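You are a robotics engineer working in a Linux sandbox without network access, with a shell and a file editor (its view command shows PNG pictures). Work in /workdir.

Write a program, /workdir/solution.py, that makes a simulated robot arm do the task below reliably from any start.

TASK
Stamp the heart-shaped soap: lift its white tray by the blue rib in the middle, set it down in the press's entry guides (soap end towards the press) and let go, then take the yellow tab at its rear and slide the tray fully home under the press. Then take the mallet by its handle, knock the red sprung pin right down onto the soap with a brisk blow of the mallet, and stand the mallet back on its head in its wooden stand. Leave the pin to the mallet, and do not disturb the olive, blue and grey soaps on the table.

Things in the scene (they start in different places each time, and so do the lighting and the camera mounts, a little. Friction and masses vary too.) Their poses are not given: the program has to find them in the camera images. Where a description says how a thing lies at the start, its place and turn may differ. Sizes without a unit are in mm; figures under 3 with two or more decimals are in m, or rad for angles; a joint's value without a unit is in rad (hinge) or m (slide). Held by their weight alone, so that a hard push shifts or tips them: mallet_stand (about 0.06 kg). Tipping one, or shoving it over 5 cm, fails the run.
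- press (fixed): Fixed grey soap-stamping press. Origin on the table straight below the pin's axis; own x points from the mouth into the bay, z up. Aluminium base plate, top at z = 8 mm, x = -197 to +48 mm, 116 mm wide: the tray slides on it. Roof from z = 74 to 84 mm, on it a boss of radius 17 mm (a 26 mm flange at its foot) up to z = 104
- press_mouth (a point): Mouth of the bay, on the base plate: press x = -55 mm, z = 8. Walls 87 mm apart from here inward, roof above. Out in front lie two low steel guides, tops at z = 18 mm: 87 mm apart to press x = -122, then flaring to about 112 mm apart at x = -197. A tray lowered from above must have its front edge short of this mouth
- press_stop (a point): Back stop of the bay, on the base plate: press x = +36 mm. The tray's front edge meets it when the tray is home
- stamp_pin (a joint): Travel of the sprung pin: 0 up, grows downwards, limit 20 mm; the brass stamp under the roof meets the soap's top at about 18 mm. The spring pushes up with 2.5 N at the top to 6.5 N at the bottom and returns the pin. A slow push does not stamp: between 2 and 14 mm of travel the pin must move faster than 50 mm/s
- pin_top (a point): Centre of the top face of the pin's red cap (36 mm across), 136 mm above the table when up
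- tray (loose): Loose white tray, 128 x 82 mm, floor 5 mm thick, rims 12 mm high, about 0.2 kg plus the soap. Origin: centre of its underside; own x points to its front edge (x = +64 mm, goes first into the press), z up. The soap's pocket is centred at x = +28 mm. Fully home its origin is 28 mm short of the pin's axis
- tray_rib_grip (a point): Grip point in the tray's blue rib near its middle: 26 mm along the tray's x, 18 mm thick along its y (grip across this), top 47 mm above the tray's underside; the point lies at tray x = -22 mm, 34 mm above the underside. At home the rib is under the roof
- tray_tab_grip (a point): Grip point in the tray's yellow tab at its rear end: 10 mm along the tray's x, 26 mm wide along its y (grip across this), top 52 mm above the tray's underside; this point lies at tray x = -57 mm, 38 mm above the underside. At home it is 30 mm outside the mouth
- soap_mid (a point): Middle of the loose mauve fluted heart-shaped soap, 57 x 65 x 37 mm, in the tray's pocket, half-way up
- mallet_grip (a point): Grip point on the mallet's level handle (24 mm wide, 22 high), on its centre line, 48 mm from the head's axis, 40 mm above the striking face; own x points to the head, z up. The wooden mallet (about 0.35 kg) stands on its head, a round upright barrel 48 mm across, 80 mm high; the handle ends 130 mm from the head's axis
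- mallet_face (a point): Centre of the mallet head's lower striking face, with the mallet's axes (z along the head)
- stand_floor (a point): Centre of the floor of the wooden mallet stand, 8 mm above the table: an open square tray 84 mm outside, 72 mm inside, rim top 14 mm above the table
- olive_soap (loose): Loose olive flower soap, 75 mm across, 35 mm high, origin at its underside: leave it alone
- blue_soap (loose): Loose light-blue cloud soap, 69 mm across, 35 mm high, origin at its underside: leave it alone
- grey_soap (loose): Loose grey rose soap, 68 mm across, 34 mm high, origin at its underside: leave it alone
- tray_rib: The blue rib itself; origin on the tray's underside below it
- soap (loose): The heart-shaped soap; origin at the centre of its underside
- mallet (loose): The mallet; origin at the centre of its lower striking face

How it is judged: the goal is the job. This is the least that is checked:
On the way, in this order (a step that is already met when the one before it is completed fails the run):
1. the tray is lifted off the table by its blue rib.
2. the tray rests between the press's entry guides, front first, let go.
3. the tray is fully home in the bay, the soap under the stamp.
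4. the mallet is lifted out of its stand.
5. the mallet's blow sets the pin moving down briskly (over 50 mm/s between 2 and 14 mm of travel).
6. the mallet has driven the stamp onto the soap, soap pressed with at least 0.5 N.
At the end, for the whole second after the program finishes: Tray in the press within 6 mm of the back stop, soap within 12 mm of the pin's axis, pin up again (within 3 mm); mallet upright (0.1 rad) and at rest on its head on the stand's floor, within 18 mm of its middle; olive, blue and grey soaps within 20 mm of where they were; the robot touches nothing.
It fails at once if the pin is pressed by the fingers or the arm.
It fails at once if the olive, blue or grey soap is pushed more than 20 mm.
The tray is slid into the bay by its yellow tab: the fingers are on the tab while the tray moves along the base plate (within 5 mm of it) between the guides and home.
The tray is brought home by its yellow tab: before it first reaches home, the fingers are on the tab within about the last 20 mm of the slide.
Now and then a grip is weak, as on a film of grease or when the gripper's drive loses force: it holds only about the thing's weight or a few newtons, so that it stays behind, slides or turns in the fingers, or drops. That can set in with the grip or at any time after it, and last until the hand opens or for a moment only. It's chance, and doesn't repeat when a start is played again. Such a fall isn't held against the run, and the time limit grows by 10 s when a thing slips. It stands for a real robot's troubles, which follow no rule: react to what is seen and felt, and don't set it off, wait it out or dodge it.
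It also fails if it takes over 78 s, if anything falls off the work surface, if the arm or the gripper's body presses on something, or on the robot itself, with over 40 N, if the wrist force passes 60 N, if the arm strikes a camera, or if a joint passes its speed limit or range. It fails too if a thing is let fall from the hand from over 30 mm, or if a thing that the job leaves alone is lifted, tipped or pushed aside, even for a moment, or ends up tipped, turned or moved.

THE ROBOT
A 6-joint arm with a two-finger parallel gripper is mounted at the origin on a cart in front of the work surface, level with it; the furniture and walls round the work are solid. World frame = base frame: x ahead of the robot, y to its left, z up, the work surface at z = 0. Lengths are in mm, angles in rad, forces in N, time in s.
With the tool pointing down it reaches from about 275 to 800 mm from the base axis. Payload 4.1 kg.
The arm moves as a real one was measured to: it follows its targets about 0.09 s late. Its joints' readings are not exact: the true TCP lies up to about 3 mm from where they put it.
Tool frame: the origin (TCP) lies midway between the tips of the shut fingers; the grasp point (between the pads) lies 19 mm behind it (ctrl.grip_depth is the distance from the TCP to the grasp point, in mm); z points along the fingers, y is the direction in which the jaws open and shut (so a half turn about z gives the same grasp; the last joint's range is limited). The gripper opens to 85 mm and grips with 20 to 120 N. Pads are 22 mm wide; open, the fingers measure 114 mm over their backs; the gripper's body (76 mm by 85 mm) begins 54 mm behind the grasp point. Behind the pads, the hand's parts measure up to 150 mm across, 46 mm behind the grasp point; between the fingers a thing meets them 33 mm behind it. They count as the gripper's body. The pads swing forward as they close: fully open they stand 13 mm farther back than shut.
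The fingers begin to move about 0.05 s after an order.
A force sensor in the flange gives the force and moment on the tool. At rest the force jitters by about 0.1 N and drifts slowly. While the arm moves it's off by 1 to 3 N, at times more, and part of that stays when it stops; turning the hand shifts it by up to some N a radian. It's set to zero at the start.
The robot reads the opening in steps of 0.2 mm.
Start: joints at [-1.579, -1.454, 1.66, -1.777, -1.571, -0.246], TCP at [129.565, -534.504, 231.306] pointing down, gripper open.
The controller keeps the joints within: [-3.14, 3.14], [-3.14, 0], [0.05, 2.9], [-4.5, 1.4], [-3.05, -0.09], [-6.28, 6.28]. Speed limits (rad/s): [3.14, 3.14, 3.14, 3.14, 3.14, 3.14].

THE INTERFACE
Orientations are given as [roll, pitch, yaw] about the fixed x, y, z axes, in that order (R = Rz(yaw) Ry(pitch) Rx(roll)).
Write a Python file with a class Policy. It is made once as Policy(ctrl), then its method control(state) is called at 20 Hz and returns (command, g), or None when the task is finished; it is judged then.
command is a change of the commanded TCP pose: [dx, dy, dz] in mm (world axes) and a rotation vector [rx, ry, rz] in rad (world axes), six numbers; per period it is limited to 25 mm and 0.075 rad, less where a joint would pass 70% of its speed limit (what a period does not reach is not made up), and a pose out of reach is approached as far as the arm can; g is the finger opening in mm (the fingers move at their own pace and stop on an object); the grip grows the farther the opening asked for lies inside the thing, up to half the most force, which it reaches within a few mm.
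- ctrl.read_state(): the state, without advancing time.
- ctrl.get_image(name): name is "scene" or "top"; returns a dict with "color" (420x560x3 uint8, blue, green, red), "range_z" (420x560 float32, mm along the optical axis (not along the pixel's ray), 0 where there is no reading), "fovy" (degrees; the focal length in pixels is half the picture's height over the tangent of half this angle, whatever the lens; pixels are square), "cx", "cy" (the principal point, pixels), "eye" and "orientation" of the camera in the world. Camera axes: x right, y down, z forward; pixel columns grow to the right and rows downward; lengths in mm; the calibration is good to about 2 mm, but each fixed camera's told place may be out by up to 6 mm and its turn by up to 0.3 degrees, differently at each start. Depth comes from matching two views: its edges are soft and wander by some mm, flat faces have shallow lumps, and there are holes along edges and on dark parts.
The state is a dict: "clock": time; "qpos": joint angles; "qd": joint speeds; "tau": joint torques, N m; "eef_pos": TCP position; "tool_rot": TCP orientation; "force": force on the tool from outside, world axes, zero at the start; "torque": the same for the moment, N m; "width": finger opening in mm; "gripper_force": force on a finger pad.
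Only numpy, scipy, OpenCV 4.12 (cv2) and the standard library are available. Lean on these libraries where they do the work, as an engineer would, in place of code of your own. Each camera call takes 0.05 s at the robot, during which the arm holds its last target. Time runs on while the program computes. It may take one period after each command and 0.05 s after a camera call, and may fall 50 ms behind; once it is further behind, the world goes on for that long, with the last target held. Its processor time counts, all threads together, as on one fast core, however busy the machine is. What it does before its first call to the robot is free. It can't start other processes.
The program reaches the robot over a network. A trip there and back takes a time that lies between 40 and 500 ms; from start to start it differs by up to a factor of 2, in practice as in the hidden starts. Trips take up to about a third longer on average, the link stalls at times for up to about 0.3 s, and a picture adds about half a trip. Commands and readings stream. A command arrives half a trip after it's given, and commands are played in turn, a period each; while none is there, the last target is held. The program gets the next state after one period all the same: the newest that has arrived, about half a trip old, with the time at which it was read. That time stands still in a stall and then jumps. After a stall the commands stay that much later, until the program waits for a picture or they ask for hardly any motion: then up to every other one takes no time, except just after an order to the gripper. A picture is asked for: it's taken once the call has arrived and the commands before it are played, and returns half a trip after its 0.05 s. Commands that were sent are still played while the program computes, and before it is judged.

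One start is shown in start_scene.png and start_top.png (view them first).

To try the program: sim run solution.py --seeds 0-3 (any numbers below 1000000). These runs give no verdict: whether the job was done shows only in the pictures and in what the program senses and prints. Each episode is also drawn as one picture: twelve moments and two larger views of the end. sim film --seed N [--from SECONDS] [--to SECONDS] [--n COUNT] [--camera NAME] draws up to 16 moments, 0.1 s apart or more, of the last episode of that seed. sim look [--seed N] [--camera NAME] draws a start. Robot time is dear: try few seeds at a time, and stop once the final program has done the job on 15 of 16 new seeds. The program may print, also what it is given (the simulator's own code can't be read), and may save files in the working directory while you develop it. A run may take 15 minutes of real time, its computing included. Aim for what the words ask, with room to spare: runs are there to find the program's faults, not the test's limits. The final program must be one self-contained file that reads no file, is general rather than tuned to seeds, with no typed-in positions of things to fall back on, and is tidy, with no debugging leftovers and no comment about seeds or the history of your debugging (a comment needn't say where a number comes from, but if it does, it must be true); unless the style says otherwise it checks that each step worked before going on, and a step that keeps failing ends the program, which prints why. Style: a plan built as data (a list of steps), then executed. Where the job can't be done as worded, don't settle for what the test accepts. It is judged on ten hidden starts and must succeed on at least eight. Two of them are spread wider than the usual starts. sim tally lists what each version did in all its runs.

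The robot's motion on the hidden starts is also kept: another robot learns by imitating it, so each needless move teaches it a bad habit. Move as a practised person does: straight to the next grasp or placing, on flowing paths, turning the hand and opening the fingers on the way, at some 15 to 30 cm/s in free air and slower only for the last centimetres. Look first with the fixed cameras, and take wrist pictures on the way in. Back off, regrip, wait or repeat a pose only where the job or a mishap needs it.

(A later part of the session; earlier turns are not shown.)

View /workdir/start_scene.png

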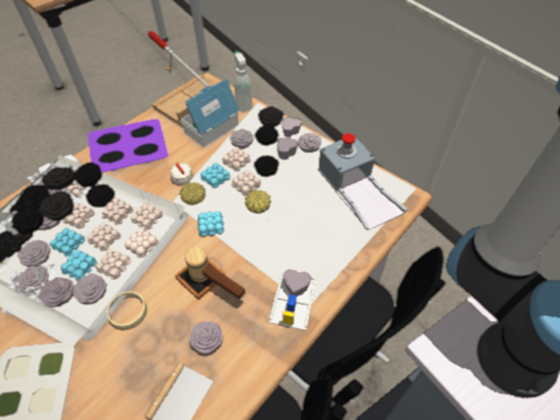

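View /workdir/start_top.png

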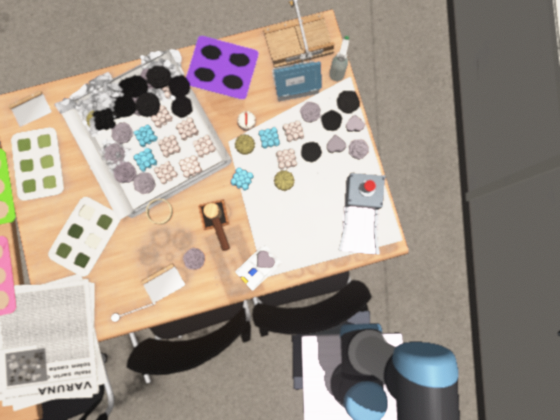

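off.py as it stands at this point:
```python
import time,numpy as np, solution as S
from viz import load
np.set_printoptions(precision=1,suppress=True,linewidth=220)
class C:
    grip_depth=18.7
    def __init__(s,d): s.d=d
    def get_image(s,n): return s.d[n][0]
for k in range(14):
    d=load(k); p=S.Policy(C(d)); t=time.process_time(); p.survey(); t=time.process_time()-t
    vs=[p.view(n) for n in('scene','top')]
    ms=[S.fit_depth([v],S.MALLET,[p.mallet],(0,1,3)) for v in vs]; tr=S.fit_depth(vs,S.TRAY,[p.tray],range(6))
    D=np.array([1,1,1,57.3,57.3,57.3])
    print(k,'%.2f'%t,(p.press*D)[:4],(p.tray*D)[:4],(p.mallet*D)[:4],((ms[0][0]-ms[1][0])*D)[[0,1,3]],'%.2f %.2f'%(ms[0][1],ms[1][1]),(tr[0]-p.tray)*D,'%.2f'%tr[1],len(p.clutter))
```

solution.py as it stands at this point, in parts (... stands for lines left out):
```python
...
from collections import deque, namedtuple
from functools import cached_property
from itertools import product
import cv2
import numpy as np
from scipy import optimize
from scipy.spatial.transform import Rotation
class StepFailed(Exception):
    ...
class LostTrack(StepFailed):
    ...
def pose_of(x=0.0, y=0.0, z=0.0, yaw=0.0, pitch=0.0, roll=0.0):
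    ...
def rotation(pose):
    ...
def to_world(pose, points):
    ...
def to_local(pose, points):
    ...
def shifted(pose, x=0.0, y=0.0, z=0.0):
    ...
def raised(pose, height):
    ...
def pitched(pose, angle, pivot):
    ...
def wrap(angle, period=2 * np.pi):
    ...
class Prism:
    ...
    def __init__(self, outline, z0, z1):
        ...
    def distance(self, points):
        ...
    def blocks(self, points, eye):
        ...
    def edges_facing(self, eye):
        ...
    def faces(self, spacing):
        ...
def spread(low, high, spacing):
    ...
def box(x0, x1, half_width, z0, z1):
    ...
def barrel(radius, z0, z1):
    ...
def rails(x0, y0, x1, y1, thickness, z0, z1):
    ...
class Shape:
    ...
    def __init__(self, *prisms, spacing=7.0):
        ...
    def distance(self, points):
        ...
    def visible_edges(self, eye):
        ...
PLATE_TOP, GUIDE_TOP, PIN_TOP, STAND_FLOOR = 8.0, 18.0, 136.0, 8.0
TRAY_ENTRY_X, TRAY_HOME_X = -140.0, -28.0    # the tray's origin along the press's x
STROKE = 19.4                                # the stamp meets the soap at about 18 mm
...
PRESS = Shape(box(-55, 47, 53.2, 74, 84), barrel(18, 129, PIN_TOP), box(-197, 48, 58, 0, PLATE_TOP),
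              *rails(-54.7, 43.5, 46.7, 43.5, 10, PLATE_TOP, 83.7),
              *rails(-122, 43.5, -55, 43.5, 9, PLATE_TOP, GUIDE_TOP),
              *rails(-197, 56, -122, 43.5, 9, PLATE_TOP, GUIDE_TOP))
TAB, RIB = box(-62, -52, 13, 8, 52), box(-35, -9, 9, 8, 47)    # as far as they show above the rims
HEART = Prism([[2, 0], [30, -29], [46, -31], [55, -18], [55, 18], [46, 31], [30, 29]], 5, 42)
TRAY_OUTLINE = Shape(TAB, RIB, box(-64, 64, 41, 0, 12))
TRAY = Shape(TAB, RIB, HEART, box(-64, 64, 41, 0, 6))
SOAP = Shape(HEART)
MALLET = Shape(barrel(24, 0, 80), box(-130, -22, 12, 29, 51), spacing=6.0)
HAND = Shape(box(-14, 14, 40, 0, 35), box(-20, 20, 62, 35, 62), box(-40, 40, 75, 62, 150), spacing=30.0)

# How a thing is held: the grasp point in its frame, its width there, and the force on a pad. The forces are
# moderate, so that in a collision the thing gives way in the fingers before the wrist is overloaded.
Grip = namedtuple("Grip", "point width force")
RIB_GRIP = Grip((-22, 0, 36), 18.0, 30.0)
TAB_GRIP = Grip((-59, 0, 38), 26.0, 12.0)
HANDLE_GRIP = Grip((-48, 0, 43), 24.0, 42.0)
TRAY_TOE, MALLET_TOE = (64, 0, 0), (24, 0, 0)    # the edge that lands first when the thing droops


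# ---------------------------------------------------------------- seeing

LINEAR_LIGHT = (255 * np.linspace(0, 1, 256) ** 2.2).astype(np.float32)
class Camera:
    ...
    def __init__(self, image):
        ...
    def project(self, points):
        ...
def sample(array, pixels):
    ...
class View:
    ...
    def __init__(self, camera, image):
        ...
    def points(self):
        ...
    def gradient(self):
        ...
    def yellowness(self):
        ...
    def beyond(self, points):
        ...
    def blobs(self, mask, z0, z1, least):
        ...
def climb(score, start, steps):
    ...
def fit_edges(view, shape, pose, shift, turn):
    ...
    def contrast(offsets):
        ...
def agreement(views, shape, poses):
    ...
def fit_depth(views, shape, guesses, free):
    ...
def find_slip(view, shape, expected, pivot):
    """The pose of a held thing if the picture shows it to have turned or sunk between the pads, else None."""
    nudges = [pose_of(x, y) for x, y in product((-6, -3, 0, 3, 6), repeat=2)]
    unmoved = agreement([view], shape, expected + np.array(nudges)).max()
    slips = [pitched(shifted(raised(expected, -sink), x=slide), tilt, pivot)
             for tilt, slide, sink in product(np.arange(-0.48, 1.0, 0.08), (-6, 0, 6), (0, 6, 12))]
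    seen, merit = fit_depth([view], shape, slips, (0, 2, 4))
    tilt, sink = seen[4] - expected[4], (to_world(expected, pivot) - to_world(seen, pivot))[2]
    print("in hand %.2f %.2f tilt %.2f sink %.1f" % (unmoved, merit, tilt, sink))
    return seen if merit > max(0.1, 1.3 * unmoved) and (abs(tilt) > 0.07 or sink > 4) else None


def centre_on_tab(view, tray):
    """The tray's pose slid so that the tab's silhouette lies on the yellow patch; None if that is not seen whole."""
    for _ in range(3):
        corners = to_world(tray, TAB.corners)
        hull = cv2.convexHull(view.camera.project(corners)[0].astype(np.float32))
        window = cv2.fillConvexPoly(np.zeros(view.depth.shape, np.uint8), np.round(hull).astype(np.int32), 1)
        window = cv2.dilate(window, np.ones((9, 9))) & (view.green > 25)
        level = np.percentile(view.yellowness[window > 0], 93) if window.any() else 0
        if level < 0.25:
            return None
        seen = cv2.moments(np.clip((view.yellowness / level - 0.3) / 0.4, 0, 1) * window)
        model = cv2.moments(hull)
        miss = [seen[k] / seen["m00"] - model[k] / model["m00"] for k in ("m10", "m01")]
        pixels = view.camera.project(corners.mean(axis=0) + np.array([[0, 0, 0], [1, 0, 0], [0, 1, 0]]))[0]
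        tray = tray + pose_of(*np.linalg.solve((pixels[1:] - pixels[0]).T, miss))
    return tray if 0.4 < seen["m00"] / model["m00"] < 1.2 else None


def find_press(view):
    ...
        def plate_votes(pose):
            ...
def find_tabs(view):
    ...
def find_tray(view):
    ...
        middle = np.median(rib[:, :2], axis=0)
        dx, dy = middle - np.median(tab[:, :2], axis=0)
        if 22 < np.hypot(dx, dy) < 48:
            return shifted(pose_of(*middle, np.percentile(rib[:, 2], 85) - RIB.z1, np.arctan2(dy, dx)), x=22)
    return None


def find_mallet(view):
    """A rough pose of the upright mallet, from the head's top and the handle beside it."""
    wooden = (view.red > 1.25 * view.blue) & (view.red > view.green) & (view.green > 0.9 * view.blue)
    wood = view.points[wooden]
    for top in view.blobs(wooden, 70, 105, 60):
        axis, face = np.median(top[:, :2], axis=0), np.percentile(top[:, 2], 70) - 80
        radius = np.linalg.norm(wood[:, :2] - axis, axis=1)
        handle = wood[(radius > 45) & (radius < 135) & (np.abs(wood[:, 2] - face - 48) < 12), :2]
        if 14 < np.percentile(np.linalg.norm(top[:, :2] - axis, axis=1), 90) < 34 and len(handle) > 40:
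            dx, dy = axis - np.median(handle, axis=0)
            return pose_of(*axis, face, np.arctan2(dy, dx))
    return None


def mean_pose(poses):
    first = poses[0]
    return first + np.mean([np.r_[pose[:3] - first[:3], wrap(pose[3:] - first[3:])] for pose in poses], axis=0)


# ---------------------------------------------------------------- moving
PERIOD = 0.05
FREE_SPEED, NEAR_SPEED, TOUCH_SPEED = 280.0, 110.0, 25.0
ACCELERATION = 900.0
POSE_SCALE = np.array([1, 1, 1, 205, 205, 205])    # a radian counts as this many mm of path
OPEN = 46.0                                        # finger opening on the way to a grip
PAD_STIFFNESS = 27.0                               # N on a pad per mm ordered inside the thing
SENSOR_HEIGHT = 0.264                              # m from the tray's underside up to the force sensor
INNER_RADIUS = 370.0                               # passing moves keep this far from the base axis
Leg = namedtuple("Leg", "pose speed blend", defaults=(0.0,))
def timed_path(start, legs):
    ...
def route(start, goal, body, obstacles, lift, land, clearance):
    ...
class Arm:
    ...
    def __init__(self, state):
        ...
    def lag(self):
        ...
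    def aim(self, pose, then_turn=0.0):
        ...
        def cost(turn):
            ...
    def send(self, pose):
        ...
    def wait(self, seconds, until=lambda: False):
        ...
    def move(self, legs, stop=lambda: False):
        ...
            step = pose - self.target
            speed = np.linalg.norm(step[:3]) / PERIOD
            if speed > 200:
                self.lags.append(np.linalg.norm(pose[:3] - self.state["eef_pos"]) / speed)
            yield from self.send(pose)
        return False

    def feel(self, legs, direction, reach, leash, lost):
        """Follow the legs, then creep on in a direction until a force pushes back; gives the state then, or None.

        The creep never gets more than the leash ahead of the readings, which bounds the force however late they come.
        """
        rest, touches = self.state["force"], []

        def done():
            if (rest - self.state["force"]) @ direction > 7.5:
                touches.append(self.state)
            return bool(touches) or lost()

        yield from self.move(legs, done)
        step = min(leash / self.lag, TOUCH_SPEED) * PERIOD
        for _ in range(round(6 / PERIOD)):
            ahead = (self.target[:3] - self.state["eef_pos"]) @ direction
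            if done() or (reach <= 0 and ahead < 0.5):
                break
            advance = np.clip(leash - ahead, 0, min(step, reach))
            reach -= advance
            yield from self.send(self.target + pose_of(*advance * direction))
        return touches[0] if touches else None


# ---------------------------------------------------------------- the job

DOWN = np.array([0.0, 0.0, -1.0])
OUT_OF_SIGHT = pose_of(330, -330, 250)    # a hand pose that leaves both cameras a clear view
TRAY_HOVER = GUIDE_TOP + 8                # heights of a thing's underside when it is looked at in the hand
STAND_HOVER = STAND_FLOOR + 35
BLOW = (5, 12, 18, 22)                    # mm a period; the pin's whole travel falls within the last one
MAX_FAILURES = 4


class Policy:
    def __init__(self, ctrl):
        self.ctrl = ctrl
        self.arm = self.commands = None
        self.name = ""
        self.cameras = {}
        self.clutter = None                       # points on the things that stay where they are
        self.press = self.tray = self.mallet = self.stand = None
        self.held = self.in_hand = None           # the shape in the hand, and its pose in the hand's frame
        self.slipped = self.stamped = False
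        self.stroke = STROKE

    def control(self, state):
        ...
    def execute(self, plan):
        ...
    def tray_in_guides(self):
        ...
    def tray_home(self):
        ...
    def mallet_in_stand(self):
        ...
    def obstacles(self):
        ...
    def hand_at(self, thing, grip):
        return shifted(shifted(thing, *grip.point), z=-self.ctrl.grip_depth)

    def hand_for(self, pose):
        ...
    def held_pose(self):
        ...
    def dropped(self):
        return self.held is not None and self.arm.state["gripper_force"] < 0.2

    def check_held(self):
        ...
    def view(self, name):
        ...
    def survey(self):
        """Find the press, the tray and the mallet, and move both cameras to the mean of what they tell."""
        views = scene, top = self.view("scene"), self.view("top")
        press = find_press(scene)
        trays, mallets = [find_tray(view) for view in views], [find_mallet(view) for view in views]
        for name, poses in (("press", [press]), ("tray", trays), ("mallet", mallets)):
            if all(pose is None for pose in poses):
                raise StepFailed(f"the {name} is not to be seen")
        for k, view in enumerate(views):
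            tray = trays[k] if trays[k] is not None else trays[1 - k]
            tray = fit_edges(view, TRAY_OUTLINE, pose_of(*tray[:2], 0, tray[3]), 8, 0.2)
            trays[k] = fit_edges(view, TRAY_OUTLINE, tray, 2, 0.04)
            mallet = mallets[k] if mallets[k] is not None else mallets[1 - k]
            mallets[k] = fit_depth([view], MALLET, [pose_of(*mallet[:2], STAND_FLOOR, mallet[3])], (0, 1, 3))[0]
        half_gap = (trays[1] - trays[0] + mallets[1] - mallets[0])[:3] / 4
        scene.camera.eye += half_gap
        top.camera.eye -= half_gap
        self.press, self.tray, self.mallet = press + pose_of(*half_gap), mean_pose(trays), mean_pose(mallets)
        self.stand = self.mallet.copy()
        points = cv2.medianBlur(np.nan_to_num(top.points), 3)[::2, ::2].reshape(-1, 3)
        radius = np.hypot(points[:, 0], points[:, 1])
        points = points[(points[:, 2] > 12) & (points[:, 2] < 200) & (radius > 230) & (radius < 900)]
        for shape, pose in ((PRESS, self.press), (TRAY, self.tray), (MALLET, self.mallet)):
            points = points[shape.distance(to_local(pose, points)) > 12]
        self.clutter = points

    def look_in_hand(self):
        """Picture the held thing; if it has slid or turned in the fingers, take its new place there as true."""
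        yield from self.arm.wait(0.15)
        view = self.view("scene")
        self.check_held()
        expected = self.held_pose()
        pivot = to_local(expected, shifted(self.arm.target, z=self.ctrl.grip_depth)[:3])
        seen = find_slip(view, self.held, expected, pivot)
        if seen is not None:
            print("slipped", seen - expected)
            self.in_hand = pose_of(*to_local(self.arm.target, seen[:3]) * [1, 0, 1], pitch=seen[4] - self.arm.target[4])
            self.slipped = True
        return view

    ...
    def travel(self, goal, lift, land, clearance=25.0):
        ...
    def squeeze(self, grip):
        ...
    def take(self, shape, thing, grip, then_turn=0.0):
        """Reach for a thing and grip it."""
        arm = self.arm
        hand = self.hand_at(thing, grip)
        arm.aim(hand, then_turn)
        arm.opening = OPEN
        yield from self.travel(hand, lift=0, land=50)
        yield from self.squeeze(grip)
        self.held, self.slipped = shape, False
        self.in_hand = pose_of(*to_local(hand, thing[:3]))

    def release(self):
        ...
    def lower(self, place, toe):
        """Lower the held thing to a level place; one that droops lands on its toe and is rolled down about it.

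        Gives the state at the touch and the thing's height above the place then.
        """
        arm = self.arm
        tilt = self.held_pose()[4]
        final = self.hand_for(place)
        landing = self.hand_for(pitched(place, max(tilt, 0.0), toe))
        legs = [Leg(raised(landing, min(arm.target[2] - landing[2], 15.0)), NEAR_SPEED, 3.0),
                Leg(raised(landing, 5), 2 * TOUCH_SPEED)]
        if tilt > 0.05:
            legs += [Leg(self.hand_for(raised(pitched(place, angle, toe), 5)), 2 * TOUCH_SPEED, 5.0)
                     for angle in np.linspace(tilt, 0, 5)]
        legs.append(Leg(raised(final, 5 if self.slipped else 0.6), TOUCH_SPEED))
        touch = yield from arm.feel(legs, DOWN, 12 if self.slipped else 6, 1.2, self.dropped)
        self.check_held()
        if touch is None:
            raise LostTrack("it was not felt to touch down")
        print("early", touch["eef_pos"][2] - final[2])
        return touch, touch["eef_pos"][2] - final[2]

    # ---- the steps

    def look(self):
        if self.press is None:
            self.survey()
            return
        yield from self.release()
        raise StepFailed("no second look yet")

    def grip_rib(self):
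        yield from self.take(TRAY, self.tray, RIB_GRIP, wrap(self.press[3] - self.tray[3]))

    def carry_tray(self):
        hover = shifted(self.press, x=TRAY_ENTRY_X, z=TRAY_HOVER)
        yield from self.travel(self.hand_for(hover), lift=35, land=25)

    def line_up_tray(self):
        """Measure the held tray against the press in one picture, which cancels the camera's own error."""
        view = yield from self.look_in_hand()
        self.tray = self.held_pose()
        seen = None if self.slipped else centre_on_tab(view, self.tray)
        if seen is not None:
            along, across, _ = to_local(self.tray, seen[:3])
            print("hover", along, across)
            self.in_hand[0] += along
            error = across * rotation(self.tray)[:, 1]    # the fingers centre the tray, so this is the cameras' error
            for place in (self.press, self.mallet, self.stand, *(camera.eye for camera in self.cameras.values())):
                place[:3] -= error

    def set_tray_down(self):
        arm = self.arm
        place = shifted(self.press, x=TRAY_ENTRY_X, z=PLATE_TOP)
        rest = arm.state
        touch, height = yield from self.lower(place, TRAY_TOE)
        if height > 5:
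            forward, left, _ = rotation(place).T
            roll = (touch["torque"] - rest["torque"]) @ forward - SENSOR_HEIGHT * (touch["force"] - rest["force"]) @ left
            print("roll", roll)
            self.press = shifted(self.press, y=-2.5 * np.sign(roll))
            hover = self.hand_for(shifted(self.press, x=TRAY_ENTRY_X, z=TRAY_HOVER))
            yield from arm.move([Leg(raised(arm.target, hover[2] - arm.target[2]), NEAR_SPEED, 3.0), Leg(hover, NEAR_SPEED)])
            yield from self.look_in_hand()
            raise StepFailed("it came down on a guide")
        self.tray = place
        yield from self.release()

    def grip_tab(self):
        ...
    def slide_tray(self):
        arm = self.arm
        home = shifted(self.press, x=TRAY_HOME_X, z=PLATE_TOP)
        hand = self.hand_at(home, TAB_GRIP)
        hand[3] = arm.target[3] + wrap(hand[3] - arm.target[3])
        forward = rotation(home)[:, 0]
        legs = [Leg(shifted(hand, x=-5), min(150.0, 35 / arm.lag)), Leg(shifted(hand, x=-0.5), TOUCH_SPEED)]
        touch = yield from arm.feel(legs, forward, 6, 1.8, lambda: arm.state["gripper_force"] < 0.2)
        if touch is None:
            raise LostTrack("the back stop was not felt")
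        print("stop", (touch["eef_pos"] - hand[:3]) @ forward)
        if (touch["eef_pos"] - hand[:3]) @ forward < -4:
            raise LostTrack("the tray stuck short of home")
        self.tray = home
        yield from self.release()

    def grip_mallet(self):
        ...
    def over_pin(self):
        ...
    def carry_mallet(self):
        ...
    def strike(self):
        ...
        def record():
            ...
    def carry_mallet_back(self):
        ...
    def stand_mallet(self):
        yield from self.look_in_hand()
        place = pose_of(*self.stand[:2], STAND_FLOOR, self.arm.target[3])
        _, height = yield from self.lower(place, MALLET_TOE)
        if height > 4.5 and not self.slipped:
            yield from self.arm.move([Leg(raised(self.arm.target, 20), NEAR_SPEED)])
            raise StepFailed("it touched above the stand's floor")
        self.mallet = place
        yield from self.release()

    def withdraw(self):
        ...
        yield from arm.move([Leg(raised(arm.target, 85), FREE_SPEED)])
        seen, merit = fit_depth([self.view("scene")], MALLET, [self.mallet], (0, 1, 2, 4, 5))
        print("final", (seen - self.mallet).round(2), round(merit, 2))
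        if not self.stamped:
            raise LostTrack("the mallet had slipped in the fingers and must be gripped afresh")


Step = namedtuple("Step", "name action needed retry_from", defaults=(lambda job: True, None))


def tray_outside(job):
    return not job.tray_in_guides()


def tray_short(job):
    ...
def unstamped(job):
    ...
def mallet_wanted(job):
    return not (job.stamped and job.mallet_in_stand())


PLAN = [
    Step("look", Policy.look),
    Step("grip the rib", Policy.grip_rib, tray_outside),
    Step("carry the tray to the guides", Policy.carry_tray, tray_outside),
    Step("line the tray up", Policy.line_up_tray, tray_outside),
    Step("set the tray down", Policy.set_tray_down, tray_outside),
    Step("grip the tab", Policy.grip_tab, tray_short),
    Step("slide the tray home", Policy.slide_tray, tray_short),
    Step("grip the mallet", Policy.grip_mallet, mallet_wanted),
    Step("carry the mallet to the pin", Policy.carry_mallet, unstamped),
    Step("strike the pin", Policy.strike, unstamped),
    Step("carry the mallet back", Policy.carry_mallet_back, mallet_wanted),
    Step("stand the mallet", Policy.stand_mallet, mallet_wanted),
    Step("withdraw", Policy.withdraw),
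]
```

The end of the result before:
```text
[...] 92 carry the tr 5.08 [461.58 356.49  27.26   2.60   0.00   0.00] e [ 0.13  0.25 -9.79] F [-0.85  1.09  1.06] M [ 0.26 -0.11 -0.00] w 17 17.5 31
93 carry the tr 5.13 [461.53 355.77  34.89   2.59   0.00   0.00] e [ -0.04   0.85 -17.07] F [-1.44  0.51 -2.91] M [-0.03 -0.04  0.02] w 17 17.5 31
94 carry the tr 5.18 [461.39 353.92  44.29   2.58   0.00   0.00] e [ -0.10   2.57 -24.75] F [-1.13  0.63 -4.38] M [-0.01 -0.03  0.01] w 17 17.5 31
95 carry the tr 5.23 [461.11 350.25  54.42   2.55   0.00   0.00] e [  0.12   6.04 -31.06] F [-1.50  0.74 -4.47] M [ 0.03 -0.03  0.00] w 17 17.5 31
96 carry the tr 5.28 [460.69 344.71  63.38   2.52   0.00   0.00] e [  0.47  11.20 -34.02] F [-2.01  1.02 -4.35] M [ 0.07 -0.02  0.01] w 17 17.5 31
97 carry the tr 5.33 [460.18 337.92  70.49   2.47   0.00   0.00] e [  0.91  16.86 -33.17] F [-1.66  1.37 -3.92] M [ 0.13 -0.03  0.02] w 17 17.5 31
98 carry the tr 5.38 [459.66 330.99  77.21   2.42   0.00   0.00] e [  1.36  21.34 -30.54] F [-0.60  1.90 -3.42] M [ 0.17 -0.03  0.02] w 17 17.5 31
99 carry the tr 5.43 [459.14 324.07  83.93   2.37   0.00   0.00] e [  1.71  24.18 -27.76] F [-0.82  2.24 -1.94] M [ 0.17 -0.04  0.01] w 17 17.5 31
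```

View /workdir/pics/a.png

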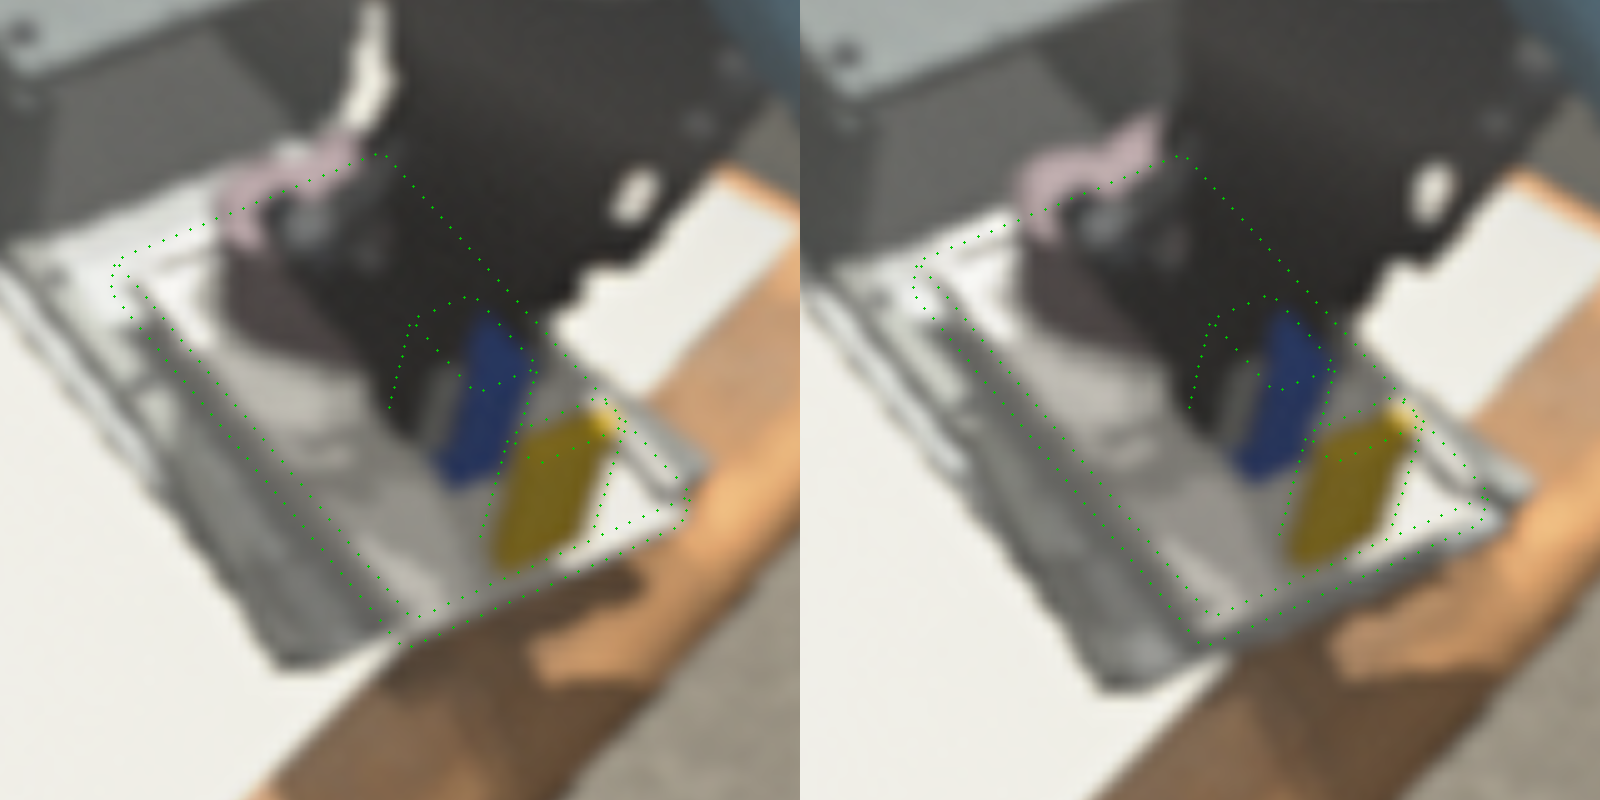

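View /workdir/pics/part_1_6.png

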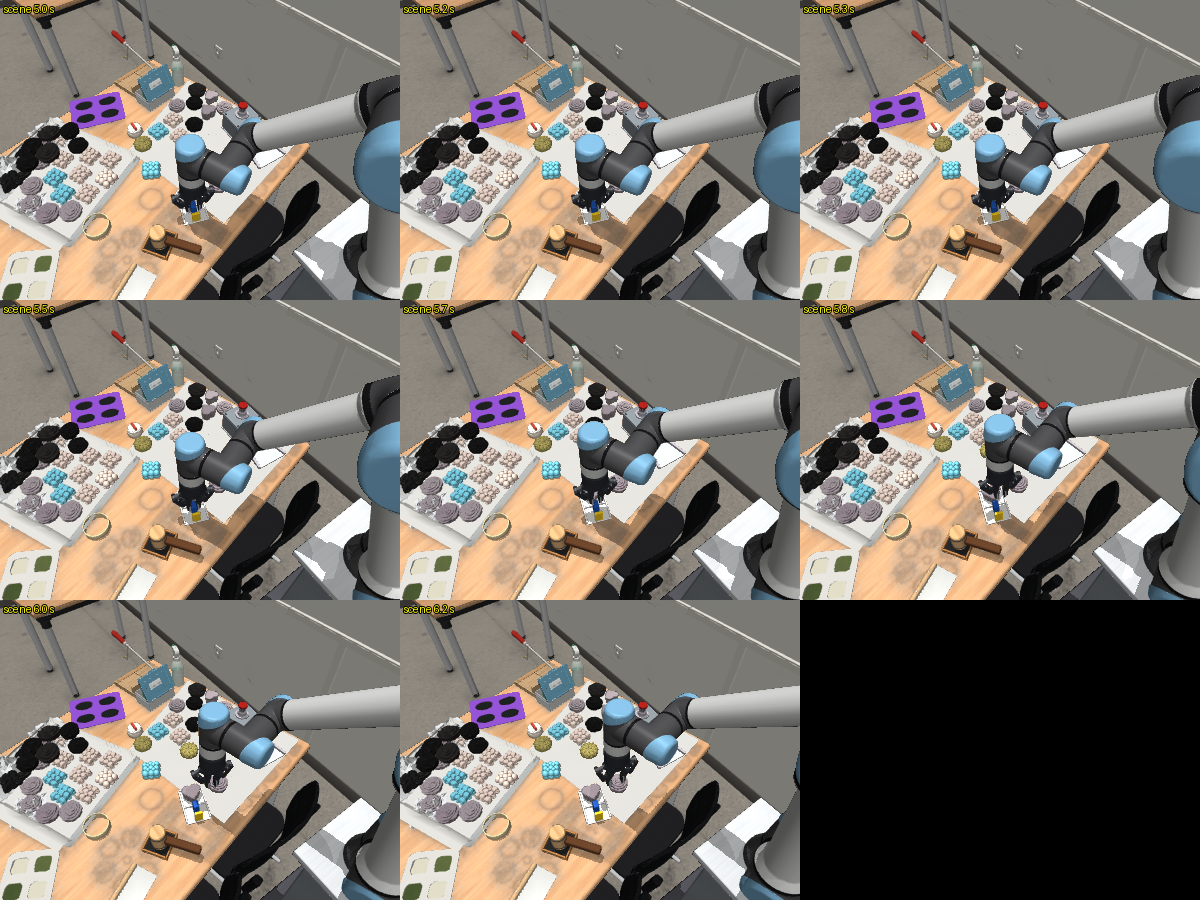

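```bash
cd /workdir; cat > ed.py <<'E'
s=open('solution.py').read()
def between(a,b,new):
    global s
    i=s.index(a); j=s.index(b,i); s=s[:i]+new+s[j:]
def rep(a,b):
    global s
    assert s.count(a)==1,(a,s.count(a)); s=s.replace(a,b)
def save(): open('solution.py','w').write(s)
E
python3 - <<'E'
from ed import *
rep("HANDLE_GRIP = Grip((-48, 0, 43)","HANDLE_GRIP = Grip((-50, 0, 43)")
rep("SOAP = Shape(HEART)\n","TRAY_REAR = Shape(TAB, box(-64, -35, 41, 0, 6), spacing=5.0)    # what stays outside the bay\nSOAP = Shape(HEART)\n")
between("    nudges = [pose_of","def centre_on_tab",'''    nudges = [pose_of(*nudge) for nudge in product((-6, -3, 0, 3, 6), (-6, -3, 0, 3, 6), (-3, 0, 2))]
    unmoved = agreement([view], shape, expected + np.array(nudges)).max()
    slips = [pitched(shifted(raised(expected, -sink), x=slide), tilt, pivot)
             for tilt, slide, sink in product(np.arange(-0.48, 1.0, 0.08), (-6, 0, 6), (0, 6, 12))]
    seen, merit = fit_depth([view], shape, slips, (0, 2, 4))
    tilt, sink = seen[4] - expected[4], (to_world(expected, pivot) - to_world(seen, pivot))[2]
    print("in hand %.2f %.2f tilt %.2f sink %.1f" % (unmoved, merit, tilt, sink))
    return seen if merit > max(0.09, unmoved + 0.04) and (abs(tilt) > 0.08 or sink > 5) else None


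''')
between("def find_mallet(view):","def mean_pose",'''def find_tray_in_guides(view, press):
    """The pose of a tray that lies between the guides or in the bay, from its tab alone."""
    for tab in find_tabs(view):
        x, y, _ = to_local(press, np.median(tab, axis=0))
        if -235 < x < -70 and abs(y) < 15:
            tray = centre_on_tab(view, shifted(press, x=x + 57, z=PLATE_TOP))
            if tray is not None and agreement([view], TRAY_REAR, tray[None])[0] > 0.25:
                return tray
    return None


def mallet_guesses(view):
    """Rough poses, standing and lying, for each raised wooden patch of about the mallet's length."""
    wooden = (view.red > 1.25 * view.blue) & (view.red > view.green) & (view.green > 0.9 * view.blue)
    guesses = []
    for points in view.blobs(cv2.dilate(wooden.astype(np.uint8), np.ones((3, 3))) > 0, 17, 190, 100):
        middle = points[:, :2].mean(axis=0)
        axis = np.linalg.eigh(np.cov(points[:, :2].T))[1][:, 1]
        for way in (axis, -axis):
            along = (points[:, :2] - middle) @ way
            if not 90 < np.ptp(along) < 210:
                continue
            head = points[along > np.percentile(along, 99) - 48]
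            top = np.percentile(head[:, 2], 90)
            centre = np.median(head[head[:, 2] > top - 12, :2], axis=0)
            dx, dy = centre - np.median(points[along < np.percentile(along, 1) + 40, :2], axis=0)
            yaw = np.arctan2(dy, dx)
            guesses += [pose_of(*centre, top - 80, yaw),
                        shifted(pose_of(*centre, top - 24, yaw, -0.09, np.pi / 2), z=-40)]
    return guesses


def find_stand(view, near):
    """The middle of the stand's dark floor close to where it was; None unless the whole square shows."""
    x, y = np.meshgrid(*[np.arange(-90.0, 91, 2)] * 2)
    grid = np.dstack([near[0] + x, near[1] + y, np.full(x.shape, STAND_FLOOR + 3)])
    blue, _, red = cv2.split(sample(view.image["color"], view.camera.project(grid)[0]).astype(float))
    dark = cv2.morphologyEx(((red < 75) & (red < 1.5 * blue + 5)).astype(np.uint8), cv2.MORPH_OPEN, np.ones((3, 3)))
    if dark.sum() < 100:
        return None
    centre, sides, _ = cv2.minAreaRect(grid[dark > 0, :2].astype(np.float32))
    return pose_of(*centre, STAND_FLOOR) if 58 < min(sides) and max(sides) < 84 else None


def find_mallet(view):
    guesses = mallet_guesses(view)
    if not guesses:
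        return None
    return fit_depth([view], MALLET, guesses, (0, 1, 3))[0]


def tilt_of(pose):
    return np.arccos(min(1.0, rotation(pose)[2, 2]))


''')
between("        trays, mallets = [find_tray","        half_gap",'''        trays = [pose for pose in map(find_tray, views) if pose is not None]
        mallets = [pose_of(*pose[:2], STAND_FLOOR, pose[3]) for view in views for pose in mallet_guesses(view)
                   if not pose[5] and abs(pose[2] - STAND_FLOOR) < 15]
        for name, found in (("press", press is not None), ("tray", trays), ("mallet", mallets)):
            if not found:
                raise StepFailed(f"the {name} is not to be seen")
        tray = fit_depth(views, TRAY, [pose_of(*pose[:2], 0, pose[3]) for pose in trays], (0, 1, 3))[0]
        mallet = fit_depth(views, MALLET, mallets, (0, 1, 3))[0]
        trays = [fit_edges(view, TRAY_OUTLINE, tray, 6, 0.08) for view in views]
        mallets = [fit_depth([view], MALLET, [mallet], (0, 1, 3))[0] for view in views]
''')
between("def find_mallet(view):","def tilt_of","")
rep("    def look_in_hand(self):",'''    def locate_tray(self, views, least_merit):
        """Find the tray after a mishap; tells whether it was seen well enough."""
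        tray = find_tray_in_guides(views[0], self.press)
        if tray is not None and to_local(self.press, tray[:3])[0] > TRAY_ENTRY_X + 25:
            x = to_local(self.press, tray[:3])[0]
            self.tray = shifted(tray, x=min(0.0, TRAY_HOME_X - 2 - x))    # only the felt back stop counts as home
            return True
        guesses = [pitched(rough + pose_of(roll=roll), pitch, RIB_GRIP.point)
                   for rough in map(find_tray, views) if rough is not None
                   for pitch, roll in product(np.arange(-0.4, 0.41, 0.1), repeat=2)]
        if not guesses:
            return False
        seen = fit_depth(views, TRAY, guesses, range(6))[0]
        merits = [agreement([view], TRAY, seen[None])[0] for view in views]
        print("tray", seen.round(2), np.round(merits, 2), [agreement([v], SOAP, seen[None]).round(2) for v in views])
        if max(merits) < least_merit:
            return False
        if min(agreement([view], SOAP, seen[None])[0] for view in views) < -0.1:
            raise StepFailed("the soap has left the tray's pocket")
        if tilt_of(seen) > 0.5:
            raise StepFailed("the tray lies too steeply to be gripped by its rib")
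        if tilt_of(seen) < 0.07 and abs(seen[2]) < 4:
            seen = fit_edges(views[np.argmax(merits)], TRAY_OUTLINE, pose_of(*seen[:2], 0, seen[3]), 4, 0.06)
        elif tilt_of(seen) < 0.07 and tray is not None:
            seen = tray
        self.tray = seen
        return True

    def locate_mallet(self, views, least_merit):
        """Find the mallet and its stand after a mishap; tells whether the mallet was seen well enough."""
        guesses = [pose for view in views for pose in mallet_guesses(view)] + [self.mallet, self.stand]
        seen = fit_depth(views, MALLET, guesses, (0, 1, 2, 3))[0]
        seen = fit_depth(views, MALLET, [seen], range(6))[0]
        merits = [agreement([view], MALLET, seen[None])[0] for view in views]
        stand = find_stand(views[1], self.stand)
        print("mallet", seen.round(2), np.round(merits, 2), stand, self.stand)
        if max(merits) < least_merit:
            return False
        if stand is not None and np.linalg.norm(stand[:2] - self.stand[:2]) > 7:
            self.stand[:2] = stand[:2]
        if tilt_of(seen) > 0.5:
            raise StepFailed("the mallet lies on its side")
        for floor in (0.0, STAND_FLOOR):
            if tilt_of(seen) < 0.11 and abs(seen[2] - floor) < 4:
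                seen = fit_depth(views, MALLET, [pose_of(*seen[:2], floor, seen[3])], (0, 1, 3))[0]
        self.mallet = seen
        return True

    def look_in_hand(self):''')
rep('''        return self.held is not None and self.arm.state["gripper_force"] < 0.2''','''        return self.held is not None and self.arm.empty()''')
rep('''lambda: arm.state["gripper_force"] < 0.2)''','''arm.empty)''')
rep("    def feel(self,",'''    def empty(self):
        """Whether the fingers have come to the opening asked for without meeting anything."""
        return self.state["gripper_force"] < 0.2 and self.state["width"] < self.opening + 0.25

    def feel(self,''')
rep('''        return shifted(shifted(thing, *grip.point), z=-self.ctrl.grip_depth)''','''        """The upright hand's pose for a grip on a thing."""
        return raised(pose_of(*to_world(thing, grip.point), thing[3]), -self.ctrl.grip_depth)''')
rep('''        self.in_hand = pose_of(*to_local(hand, thing[:3]))''','''        self.in_hand = pose_of(*to_local(hand, thing[:3]) * [1, 0, 1], pitch=thing[4])''')
rep('''        self.held, self.slipped = shape, False
''','''        self.held, self.slipped, self.unsure = shape, False, tilt_of(thing) > 0
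        self.gripped_yaw = thing[3]
''')
rep("            self.slipped = True\n","            self.slipped = self.unsure = True\n")
rep("        self.slipped = self.stamped = False\n","""        self.gripped_yaw = 0.0
        self.slipped = False                      # the held thing has moved in the fingers
        self.unsure = False                       # its place in them is known only roughly
        self.stamped = False
""")
rep("5 if self.slipped else 0.6","5 if self.unsure else 0.8"); rep("12 if self.slipped else 6","14 if self.unsure else 6")
between("    def look(self):","    def grip_rib",'''    def look(self):
        if self.press is None:
            self.survey()
            return
        arm = self.arm
        yield from self.release()
        yield from arm.move([Leg(pose_of(*arm.target[:2], max(arm.target[2] + 30, 150), arm.target[3]), FREE_SPEED)])
        name, locate = ("mallet", self.locate_mallet) if self.tray_home() else ("tray", self.locate_tray)
        if locate([self.view("scene"), self.view("top")], 0.4):
            return
        bearing = max(np.arctan2(arm.target[1], arm.target[0]) - 0.7, -1.0)
        yield from self.travel(pose_of(430 * np.cos(bearing), 430 * np.sin(bearing), 220, arm.target[3]), lift=20, land=0)
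        if not locate([self.view("scene"), self.view("top")], 0.25):
            raise StepFailed(f"the {name} is not to be seen")

''')
rep("OUT_OF_SIGHT = pose_of(330, -330, 250)    # a hand pose that leaves both cameras a clear view\n","")
between("        seen = None if self.slipped","    def set_tray_down",'''        seen = None if self.unsure else centre_on_tab(view, self.tray)
        if seen is None:
            return
        # The fingers centre the tray, so what shows across it is the cameras' error. What shows along it is
        # that error here less what it was at the grip, where the tray lay turned by another angle.
        along, across, _ = to_local(self.tray, seen[:3])
        print("hover", along, across)
        turn = self.gripped_yaw - self.tray[3]
        gain = 1 - np.cos(turn)
        ahead = (along + across * np.sin(turn)) * gain / (gain ** 2 + 0.3)
        self.in_hand[0] += along - ahead
        error = rotation(self.tray) @ [ahead, across, 0]
        for place in (self.press, self.mallet, self.stand, *(camera.eye for camera in self.cameras.values())):
            place[:3] -= error

''')
rep("        if height > 5:\n","        if height > 6:\n")
rep('''        legs = [Leg(shifted(hand, x=-5), min(150.0, 35 / arm.lag)), Leg(shifted(hand, x=-0.5), TOUCH_SPEED)]
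''','''        way = (hand - arm.target)[:3] @ forward
        legs = [Leg(shifted(hand, x=-min(way, 6.0)), min(150.0, 35 / arm.lag)), Leg(shifted(hand, x=-1), TOUCH_SPEED)]
''')
rep("arm.feel(legs, forward, 6, 1.8","arm.feel(legs, forward, 7, 1.8")
between("        if height > 4.5 and not","Step = namedtuple",'''        if height > 15:
            yield from self.arm.move([Leg(raised(self.arm.target, 20), NEAR_SPEED)])
            raise StepFailed("it touched well above the stand's floor")
        self.unsure |= abs(height) > 3
        self.mallet = place
        yield from self.release()

    def withdraw(self):
        arm = self.arm
        yield from arm.move([Leg(pose_of(*arm.target[:2], arm.target[2] + 85, arm.target[3]), FREE_SPEED)])
        if not self.stamped:
            raise LostTrack("the mallet had slipped in the fingers and must be gripped afresh")
        seen, merit = fit_depth([self.view("scene")], MALLET, [self.mallet], (0, 1, 2))
        print("final", (seen - self.mallet).round(2), round(merit, 2))
        if self.unsure or merit < 0.1 or np.linalg.norm((seen - self.mallet)[:3]) > 10:
            raise LostTrack("the mallet may not be standing properly")


''')
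rep('''Step("withdraw", Policy.withdraw),''','''Step("withdraw", Policy.withdraw, hand_low),''')
rep("PLAN = [",'''def hand_low(job):
    return job.arm.target[2] < 100


PLAN = [''')
save()
E
OMP_NUM_THREADS=1 python3 off.py | cut -c1-125
cat > inj.py <<'E'

_B2=Policy
class Policy(_B2):
    def lower(s,place,toe):
        r=yield from super().lower(place,toe)
        if PROBE and s.held is TRAY and r[1]<5:
            arm=s.arm; yield from arm.wait(.3); base=arm.target.copy(); c=raised(base,3); n=rotation(place)[:,1]; fw=rotation(place)[:,0]; e=[]
            yield from arm.move([Leg(c,30)]); yield from arm.wait(.5)
            for sg in(1,-1):
                m0=arm.state['torque']@fw; d=[]
                while not d or abs(d[-1][0])<.9:
                    yield from arm.send(arm.target+pose_of(*sg*.15*n)); d.append((arm.state['torque']@fw-m0,(arm.state['eef_pos']-c[:3])@n))
                d=np.array(d); d=d[np.abs(d[:,0])>.25]; e.append(np.polyfit(d[:,0],d[:,1],1)[1] if len(d)>1 else d[0,1])
                yield from arm.move([Leg(c,30)]); yield from arm.wait(.4)
            print('PROBE edges',np.round(e,2),'off %.2f'%-np.mean(e))
            yield from arm.move([Leg(raised(base,.4),30)])
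        return r
    def control(s,st):
        r=super().control(st)
        if not hasattr(s,'inj'):
            s.inj=INJ[int(s.press[0]*100)%len(INJ)] if INJ else None; s.k=0; s.on=0; print('INJ',s.inj)
        if r is None or not s.inj: return r
        name,delay,dur,w=s.inj
        if s.on==0 and name in s.name:
            s.k+=1
            if s.k>delay: s.on=1; s.k=0
        if s.on==1:
            s.k+=1
            if s.k>dur or r[1]>40: s.on=2
            else: return r[0],w
        return r
E
mk(){ (cat solution.py; echo "PROBE=$1; INJ=$2"; cat inj.py devtail.py) > dev.py; }; mk True "[]"; sim run dev.py --seeds 14-21 | grep -v drawn
```

```text
0 2.74 [643.3  51.6   0.   10.2] [ 413.7  304.1    0.  -152.6] [544.3 204.7   8.   -0.9] [-2.3  1.2  5.7] 0.50 0.33 [ 1.1 -0.
1 0.56 [620.9  14.    0.  -11.1] [481.6 457.3   0.  -53.2] [524.8 220.    8.  -35.4] [-1.8  0.1 -0. ] 0.45 0.28 [ 0.6 -0.3 -0
2 0.51 [596.6  46.6   0.   -6.2] [579.  329.5   0.  -47.1] [433.  245.2   8.  -27. ] [-3.1 -1.  -0.6] 0.48 0.27 [ 1.1 -0.9 -0
3 0.49 [613.5 -12.1   0.   -9.1] [501.5 478.2   0.  -70.8] [509.5 289.9   8.  -10.3] [-0.6 -1.6  0.8] 0.49 0.29 [-0.1  1.7 -1
4 0.60 [551.2 113.2   0.   -4.6] [376.  294.3   0.  -23.7] [566.5 371.6   8.  -24.3] [0.5 0.2 0.6] 0.48 0.31 [ 0.6 -0.5 -1.3 
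5 0.64 [634.4 -17.6   0.   -6.1] [ 431.3  266.8    0.  -152.8] [526.4 430.6   8.   -8.2] [ 0.4 -2.2 -2.9] 0.47 0.32 [ 1.8  0.
6 1.09 [627.4 -25.7   0.   -2.7] [450.9 322.3   0.  -19.7] [398.1 474.7   8.   38.4] [ 1.1 -1.4  2.6] 0.55 0.19 [ 0.6 -0.  -1
7 2.16 [592.3 -47.2   0.   -6.3] [441.9 367.1   0.  148.9] [386.9 248.8   8.  -18. ] [-0.1 -1.4 -0.2] 0.51 0.40 [ 0.8 -2.7 -0
8 1.00 [570.1  51.7   0.    6.4] [430.4 241.9   0.   59.8] [554.  363.1   8.  -37.1] [-1.  -3.3 -0.6] 0.49 0.32 [ 1.8 -2.1  0
9 0.71 [617.1 -10.6   0.    6.6] [399.8 352.8   0.   90.4] [613.6 317.3   8.  -19.2] [-1.7 -1.7  4. ] 0.41 0.25 [ 1.9 -0.6 -0
10 0.47 [609.8 -12.    0.    3.2] [544.  309.    0.   -1.2] [411.7 455.6   8.    0.3] [ 1.6 -0.5  2.6] 0.53 0.36 [ 2.6 -0.9  
11 0.50 [626.9 -29.1   0.  -10.8] [ 426.3  192.     0.  -165. ] [621.  349.5   8.  -11.8] [-1.9 -1.9  2.4] 0.46 0.24 [ 2.4  2
12 0.42 [599.9 -52.4   0.   -5.9] [551.2 379.4   0.   91.2] [480.1 209.4   8.   -3.6] [ 0.5 -0.9  1.2] 0.50 0.29 [-0.1 -2.1 -
13 1.69 [603.8 -31.4   0.   10.6] [379.  215.2   0.  120.5] [566.5 426.1   8.    5.2] [-0.1 -1.   2. ] 0.52 0.27 [ 0.6 -3.4 -
seed 14: ran (31.89 s, 0.33 s of it while the program computed)
  peaks (forces smoothed over 0.04 s; joint_speed as a share of its limit): {'wrist_N': 49.91, 'joint_speed': 0.31}
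  printed:
    LOG /workdir/logs/l019_2095.pkl
    INJ None
    in hand 0.22 0.25 tilt 0.01 sink 0.3
    early 7.838271099278142
    roll 0.31776186936311834
    in hand 0.23 0.25 tilt -0.07 sink -0.8
    'set the tray down' failed: it came down on a guide.
    early 0.891931150773928
    PROBE edges [ 0.49 -4.53] off 2.02
    'slide the tray home' failed: the back stop was not felt.
    stop 0.9131586307998544
    in hand 0.24 0.21 tilt 0.09 sink 4.8
    blow [23.6 23.6 21.3 19.4  9.5  4.1]
    in hand 0.29 0.24 tilt -0.01 sink 1.7
    early 0.07133141564501244
    final [-0.97  3.07 -1.74  0.    0.    0.  ] 0.39
    The soap is stamped and the mallet is back in its stand.
seed 15: ran (30.32 s, 0.3 s of it while the program computed)
  peaks (forces smoothed over 0.04 s; joint_speed as a share of its limit): {'wrist_N': 20.74, 'joint_speed': 0.46}
  printed:
    LOG /workdir/logs/l019_2098.pkl
    INJ None
    in hand 0.33 0.30 tilt 0.03 sink 0.2
    hover -7.007632670147996 -5.719937897227143
    early -0.0732989616845039
    PROBE edges [-0.12  3.28] off -1.58
    stop 0.6560117190140248
    in hand 0.21 0.22 tilt 0.01 sink 1.2
    blow [15.4 15.4 16.6 15.7  8.   4.4]
    in hand 0.20 0.23 tilt -0.05 sink -1.2
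    early -0.17104325863350311
    final [-0.02  1.94 -1.34  0.    0.    0.  ] 0.36
    The soap is stamped and the mallet is back in its stand.
seed 16: ran (26.64 s, 0.3 s of it while the program computed)
  peaks (forces smoothed over 0.04 s; joint_speed as a share of its limit): {'wrist_N': 28.12, 'joint_speed': 0.29}
  printed:
    LOG /workdir/logs/l018_2097.pkl
    INJ None
    in hand 0.27 0.25 tilt 0.00 sink 1.4
    hover -5.511355616223622 1.2914576687043036
    early -0.2734539071985189
    PROBE edges [ 4.34 -0.26] off -2.04
    stop -1.186555801561243
    in hand 0.32 0.26 tilt -0.03 sink 1.7
    blow [16.7 16.7 19.8 19.7 13.3  4.3]
    in hand 0.37 0.26 tilt -0.01 sink 1.5
    early 0.013132375929650664
    final [-1.54 -3.98 -0.63  0.    0.    0.  ] 0.48
    The soap is stamped and the mallet is back in its stand.
seed 17: stopped at 29.50 s: the force at the wrist passed 60 N (29.5 s, 0.38 s of it while the program computed)
  peaks (forces smoothed over 0.04 s; joint_speed as a share of its limit): {'wrist_N': 61.73, 'joint_speed': 0.3}
  printed:
    LOG /workdir/logs/l021_2104.pkl
    INJ None
    in hand 0.29 0.31 tilt 0.09 sink 2.0
    hover -0.08807782943163485 3.1523357646624643
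    early 7.921294657420525
    roll -0.05816524960199054
    in hand 0.31 0.30 tilt 0.03 sink 2.6
    'set the tray down' failed: it came down on a guide.
    early 2.9005866820270967
    PROBE edges [ 0.26 -4.77] off 2.25
    stop -1.0795704718809809
    in hand 0.27 0.29 tilt -0.00 sink 1.0
    blow [ 2.9  2.9 18.3 16.5  8.2  4.6]
    in hand 0.16 0.14 tilt -0.02 sink -0.1
    early -0.09529065138780624
    final [-0.7  -1.27 -1.69  0.    0.    0.  ] 0.29
    'withdraw' failed: the mallet may not be standing properly.
    mallet [ 6.3452e+02  2.2033e+02 -5.1490e+01  2.0000e+00  2.0000e-02 -1.4000e-01] [0.43 0.57] None [5.77209739e+02 4.09911819e+02 8.00000000e+00 1.83461825e-01
     0.00000000e+00 0.00000000e+00]
seed 18: ran (30.79 s, 0.37 s of it while the program computed)
  peaks (forces smoothed over 0.04 s; joint_speed as a share of its limit): {'wrist_N': 20.85, 'joint_speed': 0.47}
  printed:
    LOG /workdir/logs/l022_2139.pkl
    INJ None
    in hand 0.26 0.22 tilt -0.02 sink 1.3
    hover -5.046182061703684 -0.017862248517700463
    early -0.13830240620655232
    PROBE edges [ 3.58 -1.4 ] off -1.09
    stop -1.0803903155494634
    in hand 0.16 0.15 tilt -0.05 sink -0.9
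    blow [20.3 20.3 17.6 15.4  5.8  3.7]
    in hand 0.22 0.18 tilt 0.00 sink 1.1
    early -0.07060805052458363
    final [ 0.75 -0.88 -0.31  0.    0.    0.  ] 0.37
    'withdraw' failed: the mallet may not be standing properly.
    mallet [ 4.3492e+02  4.7455e+02  6.6200e+00 -6.0000e-02 -1.0000e-02 -4.0000e-02] [0.53 0.18] None [ 4.34519052e+02  4.76504536e+02  8.00000000e+00 -1.00225947e-01
      0.00000000e+00  0.00000000e+00]
    The soap is stamped and the mallet is back in its stand.
seed 19: ran (27.37 s, 0.17 s of it while the program computed)
  peaks (forces smoothed over 0.04 s; joint_speed as a share of its limit): {'wrist_N': 20.37, 'joint_speed': 0.45}
  printed:
    LOG /workdir/logs/l023_2142.pkl
    INJ None
    in hand 0.26 0.25 tilt -0.04 sink 1.6
    hover -5.793212844276279 4.979591443768213
    early -0.11575846832656822
    PROBE edges [ 1.66 -2.29] off 0.31
    stop -0.8030210876012078
    in hand 0.16 0.16 tilt -0.00 sink 1.2
    blow [-0.  21.8 21.8 18.  15.9  6.7  3.8]
    in hand 0.18 0.14 tilt -0.06 sink -0.8
    early 0.09673766190835664
    final [ 3.02 -1.28 -1.75  0.    0.    0.  ] 0.2
    The soap is stamped and the mallet is back in its stand.
seed 20: ran (29.27 s, 0.35 s of it while the program computed)
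  peaks (forces smoothed over 0.04 s; joint_speed as a share of its limit): {'wrist_N': 20.44, 'joint_speed': 0.33}
  printed:
    LOG /workdir/logs/l024_2155.pkl
    INJ None
    in hand 0.30 0.26 tilt -0.02 sink 0.9
    early 0.13069373119570216
    PROBE edges [4.11 0.01] off -2.06
    stop 3.1606991090669276
    in hand 0.19 0.21 tilt -0.01 sink 1.4
    blow [20.5 20.5 17.9 15.8  7.3  4.3]
    in hand 0.18 0.13 tilt -0.02 sink -0.6
    early 0.06225017441333591
    final [ 4.12 -1.76 -0.29  0.    0.    0.  ] 0.21
    The soap is stamped and the mallet is back in its stand.
seed 21: ran (26.92 s, 0.28 s of it while the program computed)
  peaks (forces smoothed over 0.04 s; joint_speed as a share of its limit): {'wrist_N': 25.37, 'joint_speed': 0.37}
  printed:
    LOG /workdir/logs/l025_2158.pkl
    INJ None
    in hand 0.26 0.25 tilt -0.02 sink 0.4
    hover -2.232244428495387 -1.0169258289073355
    early -0.21697541281650246
    PROBE edges [ 2.88 -1.72] off -0.58
    stop 0.7250254235448909
    in hand 0.21 0.23 tilt -0.04 sink 2.5
    blow [ 2.3 20.5 20.5 17.7 13.   5.8]
    in hand 0.16 0.10 tilt -0.09 sink -0.0
    early -0.16272518118922363
    final [ 0.16 -0.82 -1.72  0.    0.    0.  ] 0.28
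    The soap is stamped and the mallet is back in its stand.
8 run
```

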